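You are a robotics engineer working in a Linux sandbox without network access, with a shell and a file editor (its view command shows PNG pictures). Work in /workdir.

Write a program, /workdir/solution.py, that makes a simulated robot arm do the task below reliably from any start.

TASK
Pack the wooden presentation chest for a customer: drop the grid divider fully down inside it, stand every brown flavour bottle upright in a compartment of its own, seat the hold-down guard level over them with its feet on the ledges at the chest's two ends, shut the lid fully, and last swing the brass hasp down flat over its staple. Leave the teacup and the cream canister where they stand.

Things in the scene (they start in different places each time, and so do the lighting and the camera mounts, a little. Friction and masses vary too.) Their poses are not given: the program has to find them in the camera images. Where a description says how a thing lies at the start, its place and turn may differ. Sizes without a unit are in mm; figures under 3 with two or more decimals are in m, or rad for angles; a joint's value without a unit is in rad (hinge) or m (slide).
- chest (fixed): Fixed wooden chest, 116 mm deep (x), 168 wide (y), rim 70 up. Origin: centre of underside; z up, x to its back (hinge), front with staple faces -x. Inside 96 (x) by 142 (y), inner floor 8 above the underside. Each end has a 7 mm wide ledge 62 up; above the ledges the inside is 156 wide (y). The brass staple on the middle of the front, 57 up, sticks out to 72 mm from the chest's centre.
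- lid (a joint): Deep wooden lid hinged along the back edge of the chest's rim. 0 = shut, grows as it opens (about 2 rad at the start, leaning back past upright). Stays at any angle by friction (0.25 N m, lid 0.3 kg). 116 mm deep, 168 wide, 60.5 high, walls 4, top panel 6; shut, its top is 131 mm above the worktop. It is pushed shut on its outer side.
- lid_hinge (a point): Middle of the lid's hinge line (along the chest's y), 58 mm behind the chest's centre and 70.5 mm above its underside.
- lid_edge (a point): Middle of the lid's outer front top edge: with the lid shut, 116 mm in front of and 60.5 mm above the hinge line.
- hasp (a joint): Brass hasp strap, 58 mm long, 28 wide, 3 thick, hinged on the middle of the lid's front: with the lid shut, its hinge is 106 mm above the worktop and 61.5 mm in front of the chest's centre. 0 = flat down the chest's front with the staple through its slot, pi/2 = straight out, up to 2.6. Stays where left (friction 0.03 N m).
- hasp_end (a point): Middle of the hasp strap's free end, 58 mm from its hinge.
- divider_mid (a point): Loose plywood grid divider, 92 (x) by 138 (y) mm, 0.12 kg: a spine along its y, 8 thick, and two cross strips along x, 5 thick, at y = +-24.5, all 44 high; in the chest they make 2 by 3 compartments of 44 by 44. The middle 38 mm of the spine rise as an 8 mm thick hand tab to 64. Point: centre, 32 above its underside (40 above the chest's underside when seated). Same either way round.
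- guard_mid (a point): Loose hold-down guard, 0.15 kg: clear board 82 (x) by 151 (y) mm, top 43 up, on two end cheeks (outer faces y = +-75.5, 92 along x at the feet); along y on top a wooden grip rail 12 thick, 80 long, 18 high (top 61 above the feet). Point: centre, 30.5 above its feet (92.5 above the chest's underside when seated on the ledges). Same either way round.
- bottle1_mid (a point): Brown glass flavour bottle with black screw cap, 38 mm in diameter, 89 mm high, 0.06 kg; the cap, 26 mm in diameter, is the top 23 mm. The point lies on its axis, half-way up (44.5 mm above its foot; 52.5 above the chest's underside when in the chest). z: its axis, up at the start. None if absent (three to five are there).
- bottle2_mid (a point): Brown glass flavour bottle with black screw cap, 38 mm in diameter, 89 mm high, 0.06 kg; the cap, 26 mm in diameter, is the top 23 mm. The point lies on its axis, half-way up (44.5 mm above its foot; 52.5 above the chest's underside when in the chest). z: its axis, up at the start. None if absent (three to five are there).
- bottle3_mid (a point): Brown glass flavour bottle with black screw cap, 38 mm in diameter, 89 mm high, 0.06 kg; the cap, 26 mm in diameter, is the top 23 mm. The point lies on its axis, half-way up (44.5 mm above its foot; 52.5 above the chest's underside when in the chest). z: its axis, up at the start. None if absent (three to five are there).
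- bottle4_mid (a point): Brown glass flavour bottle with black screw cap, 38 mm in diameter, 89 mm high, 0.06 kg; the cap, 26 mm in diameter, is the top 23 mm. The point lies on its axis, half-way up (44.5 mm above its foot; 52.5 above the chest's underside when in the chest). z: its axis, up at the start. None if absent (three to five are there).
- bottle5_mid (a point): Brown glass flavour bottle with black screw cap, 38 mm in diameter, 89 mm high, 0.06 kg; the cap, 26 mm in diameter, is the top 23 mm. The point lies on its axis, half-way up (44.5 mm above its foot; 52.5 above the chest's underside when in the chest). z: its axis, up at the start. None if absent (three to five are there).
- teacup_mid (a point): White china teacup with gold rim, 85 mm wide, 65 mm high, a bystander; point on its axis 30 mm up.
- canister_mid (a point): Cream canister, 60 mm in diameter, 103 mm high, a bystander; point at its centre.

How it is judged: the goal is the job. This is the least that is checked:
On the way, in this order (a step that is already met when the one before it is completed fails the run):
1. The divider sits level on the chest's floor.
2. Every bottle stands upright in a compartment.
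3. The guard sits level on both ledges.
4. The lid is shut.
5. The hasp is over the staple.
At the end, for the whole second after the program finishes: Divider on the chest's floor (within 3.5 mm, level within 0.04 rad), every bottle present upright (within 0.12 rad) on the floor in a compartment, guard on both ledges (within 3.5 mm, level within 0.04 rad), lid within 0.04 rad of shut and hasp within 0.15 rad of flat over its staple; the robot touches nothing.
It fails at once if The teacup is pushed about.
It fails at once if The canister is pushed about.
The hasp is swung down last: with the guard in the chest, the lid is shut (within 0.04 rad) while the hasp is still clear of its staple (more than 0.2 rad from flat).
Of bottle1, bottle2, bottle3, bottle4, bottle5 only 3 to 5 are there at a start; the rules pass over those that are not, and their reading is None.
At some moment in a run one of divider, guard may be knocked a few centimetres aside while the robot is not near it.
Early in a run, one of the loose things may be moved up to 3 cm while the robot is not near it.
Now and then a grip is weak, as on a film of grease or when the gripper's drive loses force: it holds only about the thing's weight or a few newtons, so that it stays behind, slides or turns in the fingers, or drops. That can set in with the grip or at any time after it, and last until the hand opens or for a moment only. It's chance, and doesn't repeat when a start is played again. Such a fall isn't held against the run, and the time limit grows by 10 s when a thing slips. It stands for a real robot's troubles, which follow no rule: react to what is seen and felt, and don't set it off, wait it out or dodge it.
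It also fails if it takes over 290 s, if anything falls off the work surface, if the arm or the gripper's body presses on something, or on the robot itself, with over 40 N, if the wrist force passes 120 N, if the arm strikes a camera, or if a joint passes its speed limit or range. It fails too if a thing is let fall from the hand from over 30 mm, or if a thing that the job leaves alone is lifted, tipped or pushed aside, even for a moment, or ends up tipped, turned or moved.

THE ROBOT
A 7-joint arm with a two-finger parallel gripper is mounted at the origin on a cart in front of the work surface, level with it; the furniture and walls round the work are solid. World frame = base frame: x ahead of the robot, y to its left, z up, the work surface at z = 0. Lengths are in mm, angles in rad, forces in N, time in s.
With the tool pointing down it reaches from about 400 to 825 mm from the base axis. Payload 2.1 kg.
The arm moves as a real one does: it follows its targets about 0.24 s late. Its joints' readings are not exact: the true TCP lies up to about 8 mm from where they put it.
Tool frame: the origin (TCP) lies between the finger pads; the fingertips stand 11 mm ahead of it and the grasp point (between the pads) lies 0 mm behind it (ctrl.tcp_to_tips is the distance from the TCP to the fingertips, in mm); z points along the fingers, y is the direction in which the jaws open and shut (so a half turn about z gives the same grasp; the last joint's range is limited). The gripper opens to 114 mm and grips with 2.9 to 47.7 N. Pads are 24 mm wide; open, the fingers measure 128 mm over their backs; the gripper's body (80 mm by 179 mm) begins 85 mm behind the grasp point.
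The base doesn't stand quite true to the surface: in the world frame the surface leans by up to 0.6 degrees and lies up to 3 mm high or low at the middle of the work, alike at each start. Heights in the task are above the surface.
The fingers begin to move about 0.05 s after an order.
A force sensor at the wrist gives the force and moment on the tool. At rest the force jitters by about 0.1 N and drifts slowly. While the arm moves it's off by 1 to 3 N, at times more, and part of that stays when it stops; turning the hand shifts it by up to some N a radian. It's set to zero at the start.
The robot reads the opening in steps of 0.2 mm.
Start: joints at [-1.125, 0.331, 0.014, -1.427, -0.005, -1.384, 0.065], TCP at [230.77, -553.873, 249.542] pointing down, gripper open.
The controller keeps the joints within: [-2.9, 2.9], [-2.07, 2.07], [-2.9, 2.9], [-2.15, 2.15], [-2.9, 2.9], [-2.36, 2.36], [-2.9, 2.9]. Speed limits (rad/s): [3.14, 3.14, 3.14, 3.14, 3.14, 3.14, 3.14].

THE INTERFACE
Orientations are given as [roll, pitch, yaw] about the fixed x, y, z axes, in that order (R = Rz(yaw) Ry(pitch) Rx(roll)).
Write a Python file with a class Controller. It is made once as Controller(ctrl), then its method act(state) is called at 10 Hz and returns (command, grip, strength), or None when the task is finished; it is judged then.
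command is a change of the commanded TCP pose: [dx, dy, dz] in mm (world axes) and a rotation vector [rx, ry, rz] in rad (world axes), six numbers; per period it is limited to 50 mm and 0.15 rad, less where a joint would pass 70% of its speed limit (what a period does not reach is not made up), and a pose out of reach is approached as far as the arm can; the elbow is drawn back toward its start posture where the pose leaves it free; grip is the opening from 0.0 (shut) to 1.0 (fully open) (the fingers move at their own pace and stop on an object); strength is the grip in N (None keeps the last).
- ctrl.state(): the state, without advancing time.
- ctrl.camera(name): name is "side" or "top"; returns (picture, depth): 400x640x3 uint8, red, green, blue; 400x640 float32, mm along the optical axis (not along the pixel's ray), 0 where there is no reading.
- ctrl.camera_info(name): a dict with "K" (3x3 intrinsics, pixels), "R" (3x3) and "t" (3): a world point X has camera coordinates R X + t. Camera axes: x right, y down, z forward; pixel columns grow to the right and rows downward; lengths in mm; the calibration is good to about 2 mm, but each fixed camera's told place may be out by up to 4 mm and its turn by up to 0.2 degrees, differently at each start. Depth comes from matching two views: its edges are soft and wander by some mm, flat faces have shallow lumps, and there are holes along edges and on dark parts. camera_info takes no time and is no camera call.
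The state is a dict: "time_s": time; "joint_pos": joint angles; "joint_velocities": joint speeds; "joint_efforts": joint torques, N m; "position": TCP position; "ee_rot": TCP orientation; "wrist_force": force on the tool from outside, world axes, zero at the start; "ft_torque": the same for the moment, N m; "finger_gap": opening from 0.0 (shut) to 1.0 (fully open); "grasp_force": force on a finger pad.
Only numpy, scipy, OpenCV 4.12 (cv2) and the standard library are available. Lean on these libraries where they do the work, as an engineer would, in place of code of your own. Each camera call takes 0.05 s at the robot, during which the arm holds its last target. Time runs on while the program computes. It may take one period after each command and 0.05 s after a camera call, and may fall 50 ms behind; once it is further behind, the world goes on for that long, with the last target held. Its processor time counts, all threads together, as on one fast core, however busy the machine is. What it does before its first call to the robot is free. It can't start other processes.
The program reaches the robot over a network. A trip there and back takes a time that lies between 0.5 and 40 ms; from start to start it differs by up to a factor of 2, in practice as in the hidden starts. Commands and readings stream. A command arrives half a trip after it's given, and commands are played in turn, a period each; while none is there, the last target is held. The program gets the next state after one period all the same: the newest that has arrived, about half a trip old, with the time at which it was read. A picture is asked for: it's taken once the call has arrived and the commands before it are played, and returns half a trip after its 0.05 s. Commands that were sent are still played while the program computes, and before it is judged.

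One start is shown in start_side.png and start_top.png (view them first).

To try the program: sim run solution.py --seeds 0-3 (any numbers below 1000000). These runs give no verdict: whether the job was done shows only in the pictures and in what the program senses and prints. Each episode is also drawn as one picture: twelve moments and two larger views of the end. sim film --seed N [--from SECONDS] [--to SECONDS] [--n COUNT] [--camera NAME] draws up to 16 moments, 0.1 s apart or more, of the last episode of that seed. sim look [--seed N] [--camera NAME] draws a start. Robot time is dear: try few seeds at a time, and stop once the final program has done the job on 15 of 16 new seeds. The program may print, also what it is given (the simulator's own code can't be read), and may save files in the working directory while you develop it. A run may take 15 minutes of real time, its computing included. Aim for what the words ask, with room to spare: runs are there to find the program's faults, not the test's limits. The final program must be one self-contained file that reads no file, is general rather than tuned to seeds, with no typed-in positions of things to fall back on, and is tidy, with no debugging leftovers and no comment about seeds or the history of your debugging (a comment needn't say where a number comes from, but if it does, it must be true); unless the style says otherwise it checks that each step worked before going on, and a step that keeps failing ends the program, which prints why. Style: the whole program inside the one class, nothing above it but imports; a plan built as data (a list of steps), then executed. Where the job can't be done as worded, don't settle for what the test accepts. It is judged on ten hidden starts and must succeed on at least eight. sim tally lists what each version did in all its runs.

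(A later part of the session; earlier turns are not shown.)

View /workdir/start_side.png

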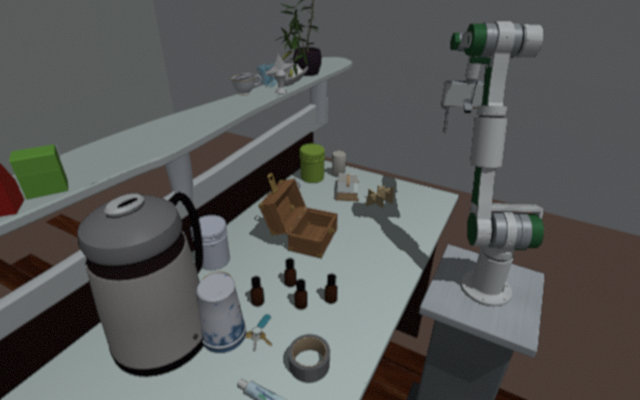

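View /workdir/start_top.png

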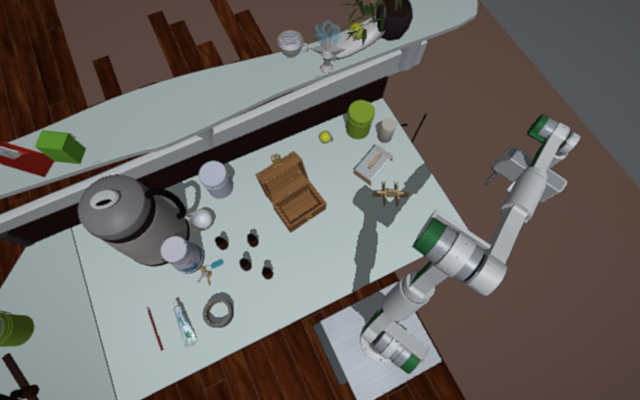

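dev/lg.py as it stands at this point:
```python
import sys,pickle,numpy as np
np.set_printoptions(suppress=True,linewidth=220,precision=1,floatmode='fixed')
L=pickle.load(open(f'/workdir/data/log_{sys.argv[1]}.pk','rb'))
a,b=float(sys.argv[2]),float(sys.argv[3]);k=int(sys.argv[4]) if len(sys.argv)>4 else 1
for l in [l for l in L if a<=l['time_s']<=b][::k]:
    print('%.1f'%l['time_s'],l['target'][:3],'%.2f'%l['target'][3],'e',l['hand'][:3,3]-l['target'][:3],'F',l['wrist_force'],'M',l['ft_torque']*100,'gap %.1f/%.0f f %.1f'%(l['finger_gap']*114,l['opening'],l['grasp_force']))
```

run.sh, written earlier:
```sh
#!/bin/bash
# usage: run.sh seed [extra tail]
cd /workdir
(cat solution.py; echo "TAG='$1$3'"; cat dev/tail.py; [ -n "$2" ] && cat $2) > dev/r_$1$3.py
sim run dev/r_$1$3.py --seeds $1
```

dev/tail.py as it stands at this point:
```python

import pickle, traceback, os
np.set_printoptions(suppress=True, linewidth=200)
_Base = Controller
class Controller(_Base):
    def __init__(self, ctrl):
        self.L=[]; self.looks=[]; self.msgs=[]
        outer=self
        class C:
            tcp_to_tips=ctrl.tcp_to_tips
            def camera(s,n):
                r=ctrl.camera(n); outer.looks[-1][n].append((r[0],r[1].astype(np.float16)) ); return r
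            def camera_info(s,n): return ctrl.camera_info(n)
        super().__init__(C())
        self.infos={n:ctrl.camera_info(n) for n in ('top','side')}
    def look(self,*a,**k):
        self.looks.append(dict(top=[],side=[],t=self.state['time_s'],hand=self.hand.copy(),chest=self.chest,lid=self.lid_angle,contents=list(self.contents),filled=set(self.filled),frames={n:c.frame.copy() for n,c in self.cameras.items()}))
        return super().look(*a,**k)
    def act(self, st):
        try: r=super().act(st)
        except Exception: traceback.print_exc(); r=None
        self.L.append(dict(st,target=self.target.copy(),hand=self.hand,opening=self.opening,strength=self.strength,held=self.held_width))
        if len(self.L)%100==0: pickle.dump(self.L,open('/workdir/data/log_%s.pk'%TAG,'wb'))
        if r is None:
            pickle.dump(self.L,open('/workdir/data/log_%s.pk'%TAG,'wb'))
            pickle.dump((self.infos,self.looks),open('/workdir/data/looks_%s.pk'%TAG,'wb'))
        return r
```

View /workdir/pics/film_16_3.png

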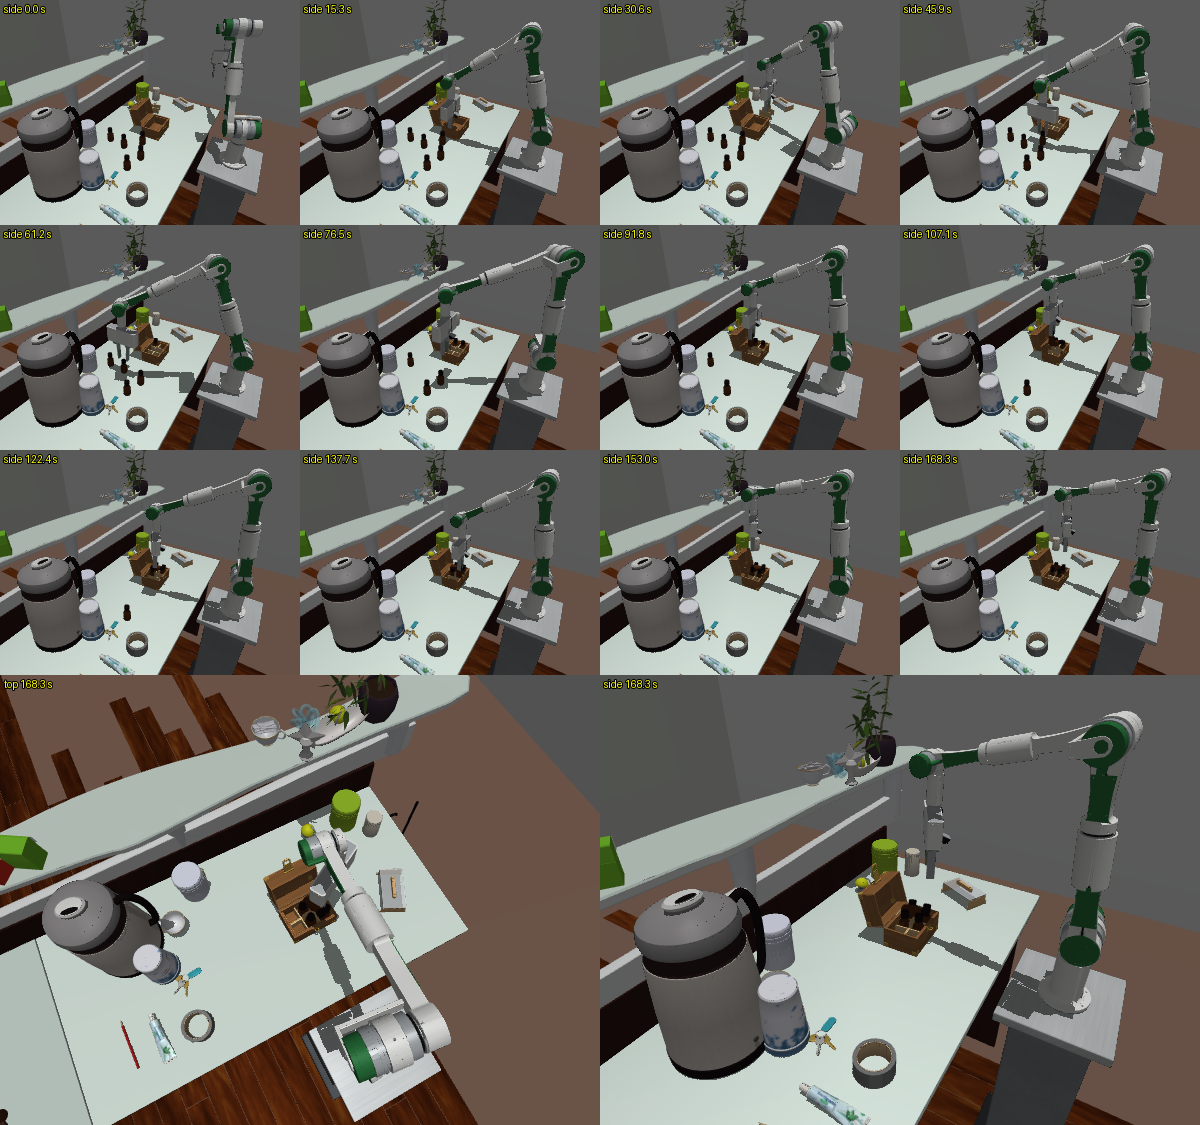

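```bash
cd /workdir; rm data/looks_3.pk; python3 - <<'E'
s=open('dev/tail.py').read()
s=s.replace("r=ctrl.camera(n); outer.looks[-1][n].append((r[0],r[1].astype(np.float16)) ); return r","return ctrl.camera(n)")
s=s.replace("        return super().look(*a,**k)","""        super().look(*a,**k)
        d=self.looks.pop();d.update(infos=self.infos,frames={n:c.frame.copy() for n,c in self.cameras.items()})
        for n,v in self.views.items(): d[n]=(np.float16(v.colour),v.depth)
        self.nl=getattr(self,'nl',0)+1
        pickle.dump(d,open('/workdir/data/look_%s_%03d.pk'%(TAG,round(d['t'])),'wb'))""")
s=s.replace("            pickle.dump((self.infos,self.looks),open('/workdir/data/looks_%s.pk'%TAG,'wb'))\n","")
open('dev/tail.py','w').write(s)
E
sed -i 's/^(cat solution/rm -f data\/look_$1$3_*; (cat solution/' dev/run.sh
cat > dev/x1.py <<'E'
_B2=Controller
class Controller(_B2):
    def __init__(s,c):
        super().__init__(c); s.plan=s.plan[:2]+[SimpleNamespace(name='x',action=s.x,tries=1)]
    def x(s):
        yield from s.move(s.over_chest(0,0,63))
        for st,d in (((26,0,63),(1,0,0)),((-26,0,63),(-1,0,0)),((26,0,63),(1,0,0)),((-26,0,40),(-1,0,0)),((26,0,40),(1,0,0)),((0,54,63),(0,1,0)),((0,-54,63),(0,-1,0))):
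            p=yield from s.touch_wall(st,d); print(st,p.round(2),s.state['joint_pos'].round(2))
        yield from s.move(s.over_chest(0,0,63))
        s.look(); s.map_terrain()
        b=s.next_bottle()
        b=[p for p in s.find_bottles() if np.hypot(*(p[:2]-(441,241)))<20][0]
        def see():
            yield from s.move(s.at_height(200)); yield from s.settle(); s.look()
            return [p for p in s.find_bottles() if np.hypot(*(p[:2]-(441,241)))<30][0]
        s.map_terrain([(s.BOTTLE.shapes,s.leaning(b))])
        for off,f,z,w,lift in ((5,12,82,26,0),(-5,35,79,26,0),(5,35,79,26,2),(-5,12,45,38,0),(5,12,79,26,2)):
            s.opening=w+24
            g=np.r_[b[0]+off,b[1],z,1.57,0,0]
            yield from s.reach_down(g); yield from s.settle(.5)
            yield from s.close_on(w,f); g1=s.gap
            if lift:
                yield from s.move(s.at_height(z+lift+1)); yield from s.settle(1); yield from s.move(s.at_height(z)); yield from s.settle(.5)
            h=s.hand[:3,3].copy();g2=s.gap
            yield from s.set_jaws(w+16)
            nb=yield from see(); print(off,f,z,lift,'hand-b',(h[:2]-b[:2]).round(2),'moved',(nb-b)[:2].round(2),round(g1,1),round(g2,1)); b=nb
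E
time dev/run.sh 3 dev/x1.py x
```

```text
seed 3: ran (42.03 s, 0.63 s of it while the program computed)
  peaks (forces smoothed over 0.04 s; joint_speed as a share of its limit): {'wrist_N': 8.89, 'joint_speed': 0.25}
  printed:
    Traceback (most recent call last):
      File "/workdir/dev/r_3x.py", line 847, in act
        try: r=super().act(st)
               ~~~~~~~~~~~^^^^
      File "/workdir/dev/r_3x.py", line 89, in act
        next(self.script)
        ~~~~^^^^^^^^^^^^^
      File "/workdir/dev/r_3x.py", line 104, in execute
        yield from step.action()
      File "/workdir/dev/r_3x.py", line 879, in x
        nb=yield from see(); print(off,f,z,lift,'hand-b',(h[:2]-b[:2]).round(2),'moved',(nb-b)[:2].round(2),round(g1,1),round(g2,1)); b=nb
           ^^^^^^^^^^^^^^^^
      File "/workdir/dev/r_3x.py", line 868, in see
        return [p for p in s.find_bottles() if np.hypot(*(p[:2]-(441,241)))<30][0]
               ~~~~~~~~~~~~~~~~~~~~~~~~~~~~~~~~~~~~~~~~~~~~~~~~~~~~~~~~~~~~~~~~^^^
    IndexError: list index out of range
       0.0 s  5 bottles in sight
       3.2 s  find the chest: done
      16.8 s  touch floor -0.4 [-3.   -1.46] yaw -0.0090 length -0.82
      17.3 s  locate the chest by touch: done
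    (26, 0, 63) [35.98 -0.01 62.98] [ 0.08  0.36 -0.06 -1.85  0.02 -0.93 -0.02]
    (-26, 0, 63) [-35.86   0.06  63.19] [ 0.12  0.23 -0.09 -2.03  0.02 -0.87 -0.02]
    (26, 0, 63) [35.98  0.03 62.97] [ 0.08  0.36 -0.06 -1.85  0.02 -0.93 -0.02]
    (-26, 0, 40) [-35.71  -0.01  40.18] [ 0.11  0.26 -0.09 -2.05  0.03 -0.82 -0.02]
    (26, 0, 40) [35.83  0.02 39.98] [ 0.08  0.39 -0.06 -1.87  0.03 -0.89 -0.02]
    (0, 54, 63) [-0.06 63.56 63.42] [ 0.22  0.29 -0.07 -1.95  0.01 -0.9   0.13]
    (0, -54, 63) [  0.25 -63.6   63.04] [-0.01  0.31 -0.11 -1.92  0.04 -0.91 -0.17]
seed 3 drawn, picture: /workdir/pics/film_17_3.png
1 run

real	0m47.215s
user	0m0.041s
sys	0m0.005s
```

```bash
cd /workdir; python3 - <<'E'
s=open('dev/x1.py').read()
a=s.index("        for st,d in"); b=s.index("        s.look(); s.map")
s=s[:a]+s[b:]
s=s.replace("yield from s.move(s.at_height(200)); ","yield from s.move(s.at_height(200)); yield from s.move(np.r_[440,40,200,s.target[3:]]); ").replace("s.plan[:2]","s.plan[:1]")
open('dev/x1.py','w').write(s)
E
time dev/run.sh 3 dev/x1.py x
```

```text
seed 3: ran (10.48 s, 0.71 s of it while the program computed)
  peaks (forces smoothed over 0.04 s; joint_speed as a share of its limit): {'wrist_N': 28.67, 'joint_speed': 0.29}
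  printed:
       0.0 s  5 bottles in sight
       3.2 s  find the chest: done
       6.5 s  x, try 1: the hand bumped into something
       9.2 s  giving up: could not x
seed 3 drawn, picture: /workdir/pics/film_18_3.png
1 run

real	0m20.687s
user	0m0.037s
sys	0m0.013s
```

```bash
cd /workdir; sed -i '/over_chest(0,0,63)/d' dev/x1.py; time dev/run.sh 3 dev/x1.py x
```

```text
seed 3: ran (43.7 s, 1.31 s of it while the program computed)
  peaks (forces smoothed over 0.04 s; joint_speed as a share of its limit): {'wrist_N': 2.25, 'joint_speed': 0.26}
  printed:
       0.0 s  5 bottles in sight
       3.2 s  find the chest: done
    5 12 82 0 hand-b [ 4.77 -0.13] moved [2.88 0.75] 26.0 26.0
    -5 35 79 0 hand-b [-5.88 -0.65] moved [-9.82 -0.34] 26.0 26.0
    5 35 79 2 hand-b [5.26 0.17] moved [2.82 0.6 ] 26.0 26.0
    -5 12 45 0 hand-b [-5.   -0.14] moved [-7.08 -0.11] 37.4 37.4
    5 12 79 2 hand-b [5.26 0.14] moved [3.09 0.73] 25.8 25.8
      41.8 s  x: done
seed 3 drawn, picture: /workdir/pics/film_19_3.png
1 run

real	1m3.152s
user	0m0.033s
sys	0m0.013s
```

```bash
cd /workdir; python3 dev/lg.py 3 40 140 | awk '{f=$NF; if (f>5 && p<=5) {n=6} ; if (n>0 && (n==6||n==3)) print; n--; p=f}' ; python3 dev/lg.py 3 79.5 81.2;  python3 dev/lg.py 3 108 111.5
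```

```text
44.9 [499.4 129.8  82.0] 1.57 e [-0.8 -0.3 -0.5] F [-1.4 -1.3  0.1] M [0.0 2.3 0.4] gap 25.8/18 f 12.0
45.2 [499.4 129.8  82.0] 1.57 e [-0.8 -0.3 -0.5] F [-1.5 -1.3  0.3] M [-0.4  3.1  1.3] gap 25.8/0 f 12.0
48.8 [498.6 129.6  78.0] 0.00 e [-0.3 -0.3 -1.3] F [-0.7  0.1 -0.9] M [1.2 1.9 0.5] gap 25.4/18 f 35.0
49.1 [498.6 129.6  78.0] 0.00 e [-0.1 -0.0 -0.3] F [-0.8 -0.1 -1.0] M [ 1.4  0.7 -0.2] gap 25.4/0 f 35.0
62.5 [578.4 207.1  82.0] 1.57 e [-1.2 -0.4 -0.9] F [-1.5 -1.3 -0.8] M [0.4 3.7 0.6] gap 25.8/18 f 11.9
62.9 [578.4 207.1  82.0] 1.57 e [-0.3 -0.1 -0.2] F [-1.4 -1.2 -0.7] M [0.8 3.2 1.6] gap 25.8/0 f 5.9
66.5 [578.3 207.0  78.0] 0.00 e [0.0 0.1 0.0] F [-0.8  0.4 -0.0] M [2.3 0.0 0.6] gap 25.4/18 f 35.0
66.8 [578.3 207.0  78.0] 0.00 e [0.1 0.1 0.1] F [-0.7  0.4  0.0] M [ 4.2 -0.0  0.3] gap 25.4/0 f 35.0
80.9 [441.4 241.5  82.0] 1.57 e [-0.8 -0.7 -0.7] F [-1.3 -0.8  0.2] M [ 2.3 -6.4  1.7] gap 26.3/18 f 11.8
81.2 [441.4 241.5  82.0] 1.57 e [-0.8 -0.4 -0.6] F [-1.7 -1.3 -0.9] M [-1.2  3.6  1.4] gap 26.3/0 f 11.8
84.4 [440.7 241.1  78.0] 0.00 e [-0.1 -0.1 -0.8] F [-0.5  0.3 -1.0] M [2.0 1.5 0.0] gap 25.4/18 f 35.0
84.7 [440.7 241.1  78.0] 0.00 e [-0.0 -0.1 -0.1] F [-0.8  0.1 -0.9] M [0.7 0.8 0.2] gap 25.4/0 f 35.0
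99.3 [681.5 200.5  82.0] 1.05 e [-1.0 -0.6 -0.8] F [-0.9 -0.6  0.6] M [-0.4 -5.3  0.6] gap 26.3/18 f 11.8
99.6 [681.5 200.5  82.0] 1.05 e [-1.2 -0.3 -0.9] F [-1.5 -0.6 -0.3] M [-1.3  1.6 -0.2] gap 25.8/0 f 10.6
103.2 [680.5 200.5  78.0] -0.52 e [-0.1 -0.0 -0.1] F [-0.2  0.2 -0.4] M [ 0.6  0.1 -0.6] gap 25.4/18 f 35.0
103.5 [680.5 200.5  78.0] -0.52 e [-0.1 -0.0 -0.1] F [-0.3  0.1 -0.5] M [-0.7  1.3  0.2] gap 25.4/0 f 35.0
125.3 [464.6 340.2  82.0] 1.57 e [-0.5 -0.7 -1.8] F [-1.0 -0.9  0.6] M [ 3.0 -3.8  0.5] gap 26.2/18 f 11.8
125.6 [464.6 340.2  82.0] 1.57 e [-0.6 -0.5 -1.8] F [-1.2 -0.9  0.7] M [ 0.2 -0.7  0.4] gap 26.2/0 f 11.8
130.1 [464.1 339.8  78.0] 0.00 e [ 0.0 -0.0 -1.3] F [-0.7  0.1 -0.6] M [ 0.3  1.2 -0.1] gap 25.4/18 f 35.0
130.4 [464.1 339.8  78.0] 0.00 e [ 0.0 -0.0 -1.3] F [-0.7  0.1 -0.9] M [-0.5  1.0 -0.3] gap 25.4/0 f 35.0
79.6 [441.4 241.5  97.5] 1.57 e [0.7 0.2 9.8] F [-1.1 -0.6 -0.0] M [1.3 2.6 1.5] gap 47.9/48 f 0.0
79.7 [441.4 241.5  94.0] 1.57 e [ 0.4  0.1 10.8] F [-1.8 -1.3 -0.1] M [-0.1  3.0  1.0] gap 47.9/48 f 0.0
79.8 [441.4 241.5  90.5] 1.57 e [ 0.2  0.1 11.1] F [-0.3 -0.7 -0.6] M [0.5 2.1 0.6] gap 47.9/48 f 0.0
79.9 [441.4 241.5  87.0] 1.57 e [ 0.1  0.1 11.3] F [-0.9 -1.5 -0.2] M [0.8 3.0 1.2] gap 47.9/48 f 0.0
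80.0 [441.4 241.5  83.5] 1.57 e [ 0.1  0.0 11.4] F [-1.1 -1.2 -0.1] M [0.6 1.8 0.1] gap 47.9/48 f 0.0
80.1 [441.4 241.5  82.0] 1.57 e [0.1 0.0 9.4] F [-2.2 -1.2  0.1] M [0.5 3.0 0.6] gap 47.9/48 f 0.0
80.2 [441.4 241.5  82.0] 1.57 e [0.0 0.0 5.9] F [-1.9 -0.6  0.2] M [1.5 3.8 1.4] gap 47.9/48 f 0.0
80.3 [441.4 241.5  82.0] 1.57 e [-0.0 -0.0  3.2] F [-1.4 -1.7 -0.9] M [0.3 3.4 0.7] gap 47.9/48 f 0.0
80.4 [441.4 241.5  82.0] 1.57 e [-0.0 -0.0  1.5] F [-1.6 -1.0 -0.5] M [0.4 3.3 1.5] gap 47.9/48 f 0.0
80.5 [441.4 241.5  82.0] 1.57 e [ 0.0 -0.0  0.7] F [-1.4 -0.8 -0.5] M [1.4 2.3 1.3] gap 47.9/34 f 0.0
80.6 [441.4 241.5  82.0] 1.57 e [-0.2 -0.1  0.2] F [-1.3 -1.0 -0.2] M [-0.1  1.7  0.8] gap 45.1/30 f 0.0
80.7 [441.4 241.5  82.0] 1.57 e [-0.4 -0.3 -0.2] F [-1.3 -0.9 -0.5] M [0.7 0.3 0.8] gap 33.8/26 f 0.0
80.8 [441.4 241.5  82.0] 1.57 e [-0.7 -0.5 -0.5] F [-1.2 -0.9 -0.5] M [ 0.1 -0.4  1.8] gap 28.2/22 f 0.1
80.9 [441.4 241.5  82.0] 1.57 e [-0.8 -0.7 -0.7] F [-1.3 -0.8  0.2] M [ 2.3 -6.4  1.7] gap 26.3/18 f 11.8
81.0 [441.4 241.5  82.0] 1.57 e [-0.9 -0.7 -0.6] F [-1.4 -1.0  0.1] M [ 0.8 -5.8  0.9] gap 26.3/14 f 11.8
81.1 [441.4 241.5  82.0] 1.57 e [-0.8 -0.6 -0.6] F [-1.7 -1.0 -0.2] M [-1.1 -0.3 -0.1] gap 26.3/10 f 11.8
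81.2 [441.4 241.5  82.0] 1.57 e [-0.8 -0.4 -0.6] F [-1.7 -1.3 -0.9] M [-1.2  3.6  1.4] gap 26.3/0 f 11.8
108.1 [515.1 -22.7 135.0] 0.03 e [-0.9  6.0  0.2] F [-1.2  6.8  0.8] M [170.8  10.2   0.2] gap 25.4/0 f 35.0
108.2 [515.1 -22.7 135.0] 0.03 e [-0.9  6.0  0.2] F [-1.3  6.7  0.7] M [170.5  10.6   0.7] gap 25.4/0 f 35.0
108.3 [515.1 -22.7 135.0] 0.03 e [-1.0  6.0  0.0] F [-1.2  6.5  0.9] M [170.7  11.0   0.3] gap 25.4/0 f 35.0
108.4 [515.1 -22.7 135.0] 0.03 e [-1.0  6.0 -0.0] F [-1.3  6.7  0.9] M [171.1  11.0   0.4] gap 25.4/0 f 35.0
108.5 [515.1 -22.7 135.0] 0.03 e [-1.0  6.0 -0.1] F [-1.2  6.5  0.9] M [170.9  11.5   0.0] gap 25.4/0 f 35.0
108.6 [515.1 -22.7 135.0] 0.03 e [-1.0  6.0 -0.2] F [-1.3  6.4  0.8] M [170.8  11.8  -0.3] gap 25.4/0 f 35.0
108.7 [515.1 -22.7 135.0] 0.03 e [-1.0  6.0 -0.3] F [-0.9  6.5  0.8] M [170.8  11.2   1.2] gap 25.4/0 f 35.0
108.8 [515.1 -22.7 135.0] 0.03 e [-1.0  6.0 -0.3] F [-0.9  6.4  0.8] M [171.5  10.7  -0.2] gap 25.4/0 f 35.0
108.9 [515.1 -22.7 135.0] 0.03 e [-1.0  6.0 -0.4] F [-1.1  6.6  1.0] M [172.6  10.0  -0.1] gap 25.4/0 f 35.0
109.0 [515.1 -22.7 135.0] 0.03 e [-1.0  6.0 -0.5] F [-0.9  6.5  0.7] M [171.3  11.2  -0.8] gap 25.4/0 f 35.0
109.1 [515.1 -22.7 133.8] 0.03 e [-1.1  6.0  0.7] F [-1.0  6.6  0.9] M [172.6  10.6   0.0] gap 25.4/0 f 35.0
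109.2 [515.1 -22.7 132.6] 0.03 e [-1.1  6.0  1.8] F [-1.2  6.7  1.0] M [172.2  12.1  -0.5] gap 25.4/0 f 35.0
109.3 [515.1 -22.7 131.4] 0.03 e [-1.1  6.0  2.7] F [-1.1  6.6  0.6] M [171.1  13.9  -0.5] gap 25.4/0 f 35.0
109.4 [515.1 -22.7 130.2] 0.03 e [-1.1  6.0  3.5] F [-0.9  6.5  1.0] M [171.3  15.3   0.3] gap 25.4/0 f 35.0
109.5 [515.1 -22.7 129.0] 0.03 e [-1.1  6.0  4.0] F [-1.1  6.7  0.8] M [171.3  17.8  -0.8] gap 25.4/0 f 35.0
109.6 [515.1 -22.7 127.8] 0.03 e [-1.2  6.0  4.2] F [-1.4  7.3  0.8] M [170.7  18.7  -0.4] gap 25.4/0 f 35.0
109.7 [515.1 -22.7 126.6] 0.03 e [-1.2  6.0  4.2] F [-1.9  7.2  0.7] M [170.9  19.5  -0.7] gap 25.4/0 f 35.0
109.8 [515.1 -22.7 125.4] 0.03 e [-1.3  6.0  4.2] F [-1.6  7.1  0.6] M [169.7  19.1  -1.4] gap 25.4/0 f 35.0
109.9 [515.1 -22.7 124.2] 0.03 e [-1.3  6.0  4.2] F [-1.9  6.6  1.0] M [169.6  20.4  -1.1] gap 25.4/0 f 35.0
110.0 [515.1 -22.7 123.0] 0.03 e [-1.3  6.0  4.2] F [-1.5  6.8  0.7] M [169.6  20.7  -1.1] gap 25.4/0 f 35.0
110.1 [515.1 -22.7 119.0] 0.03 e [-1.2  6.0  7.1] F [-1.6  6.8  2.0] M [168.0  22.7  -1.1] gap 25.4/0 f 35.0
110.2 [515.1 -22.7 115.0] 0.03 e [-1.0  5.8 10.2] F [-1.8  6.5  2.2] M [163.0  26.5  -0.7] gap 25.4/0 f 35.0
110.3 [515.1 -22.7 111.0] 0.03 e [-1.0  5.7 11.9] F [-2.2  6.8  1.9] M [160.3  19.2  -0.5] gap 25.4/0 f 35.0
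110.4 [515.1 -22.7 107.0] 0.03 e [-1.0  5.6 12.8] F [-1.1  6.8  1.2] M [159.5  19.0  -1.3] gap 25.4/0 f 35.0
110.5 [515.1 -22.7 103.0] 0.03 e [-1.7  5.0 12.7] F [-1.3  6.5  0.1] M [146.2  24.0  -0.9] gap 25.4/0 f 35.0
110.6 [515.1 -22.7  99.0] 0.03 e [-1.9  4.0 12.7] F [-1.7  4.9 -0.5] M [113.7  17.3  -1.2] gap 25.4/0 f 35.2
110.7 [515.1 -22.7  95.0] 0.03 e [-2.7  4.4 13.5] F [-4.6  7.7  5.8] M [155.3  73.9 -16.1] gap 25.4/0 f 43.5
110.8 [515.1 -22.7 105.4] 0.03 e [-3.1  5.9  0.0] F [-6.3  9.4 10.6] M [174.6 120.9 -25.7] gap 25.4/0 f 48.1
110.9 [515.1 -22.7 105.4] 0.03 e [-3.4  6.4 -2.0] F [-8.7 10.3 17.5] M [172.0 174.8 -38.8] gap 25.4/0 f 54.8
111.0 [515.1 -22.7 105.4] 0.03 e [-3.5  6.4 -2.1] F [-9.0  9.9 16.5] M [167.7 174.7 -38.8] gap 25.4/34 f 54.4
111.1 [515.1 -22.7 105.4] 0.03 e [-4.7  8.0 -2.8] F [-8.8 10.8  5.9] M [233.0 149.2 -20.8] gap 28.2/34 f 6.1
111.2 [515.1 -22.7 115.3] 0.03 e [ -5.4   9.9 -12.6] F [-8.3 12.6  7.6] M [259.6 154.5 -22.2] gap 33.5/34 f 7.5
111.3 [515.1 -22.7 138.7] 0.03 e [ -5.5  10.1 -35.9] F [-6.6 12.4  6.9] M [249.0 133.5 -20.0] gap 34.1/34 f 7.1
111.4 [515.1 -22.7 166.7] 0.03 e [ -5.2   9.0 -61.4] F [-3.9  8.8  2.8] M [195.1  52.9 -11.2] gap 34.3/34 f 5.1
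111.5 [515.1 -22.7 190.2] 0.03 e [ -2.0   4.8 -74.3] F [-0.5  2.9  1.5] M [50.8  3.7 -1.2] gap 34.3/34 f 1.3
```

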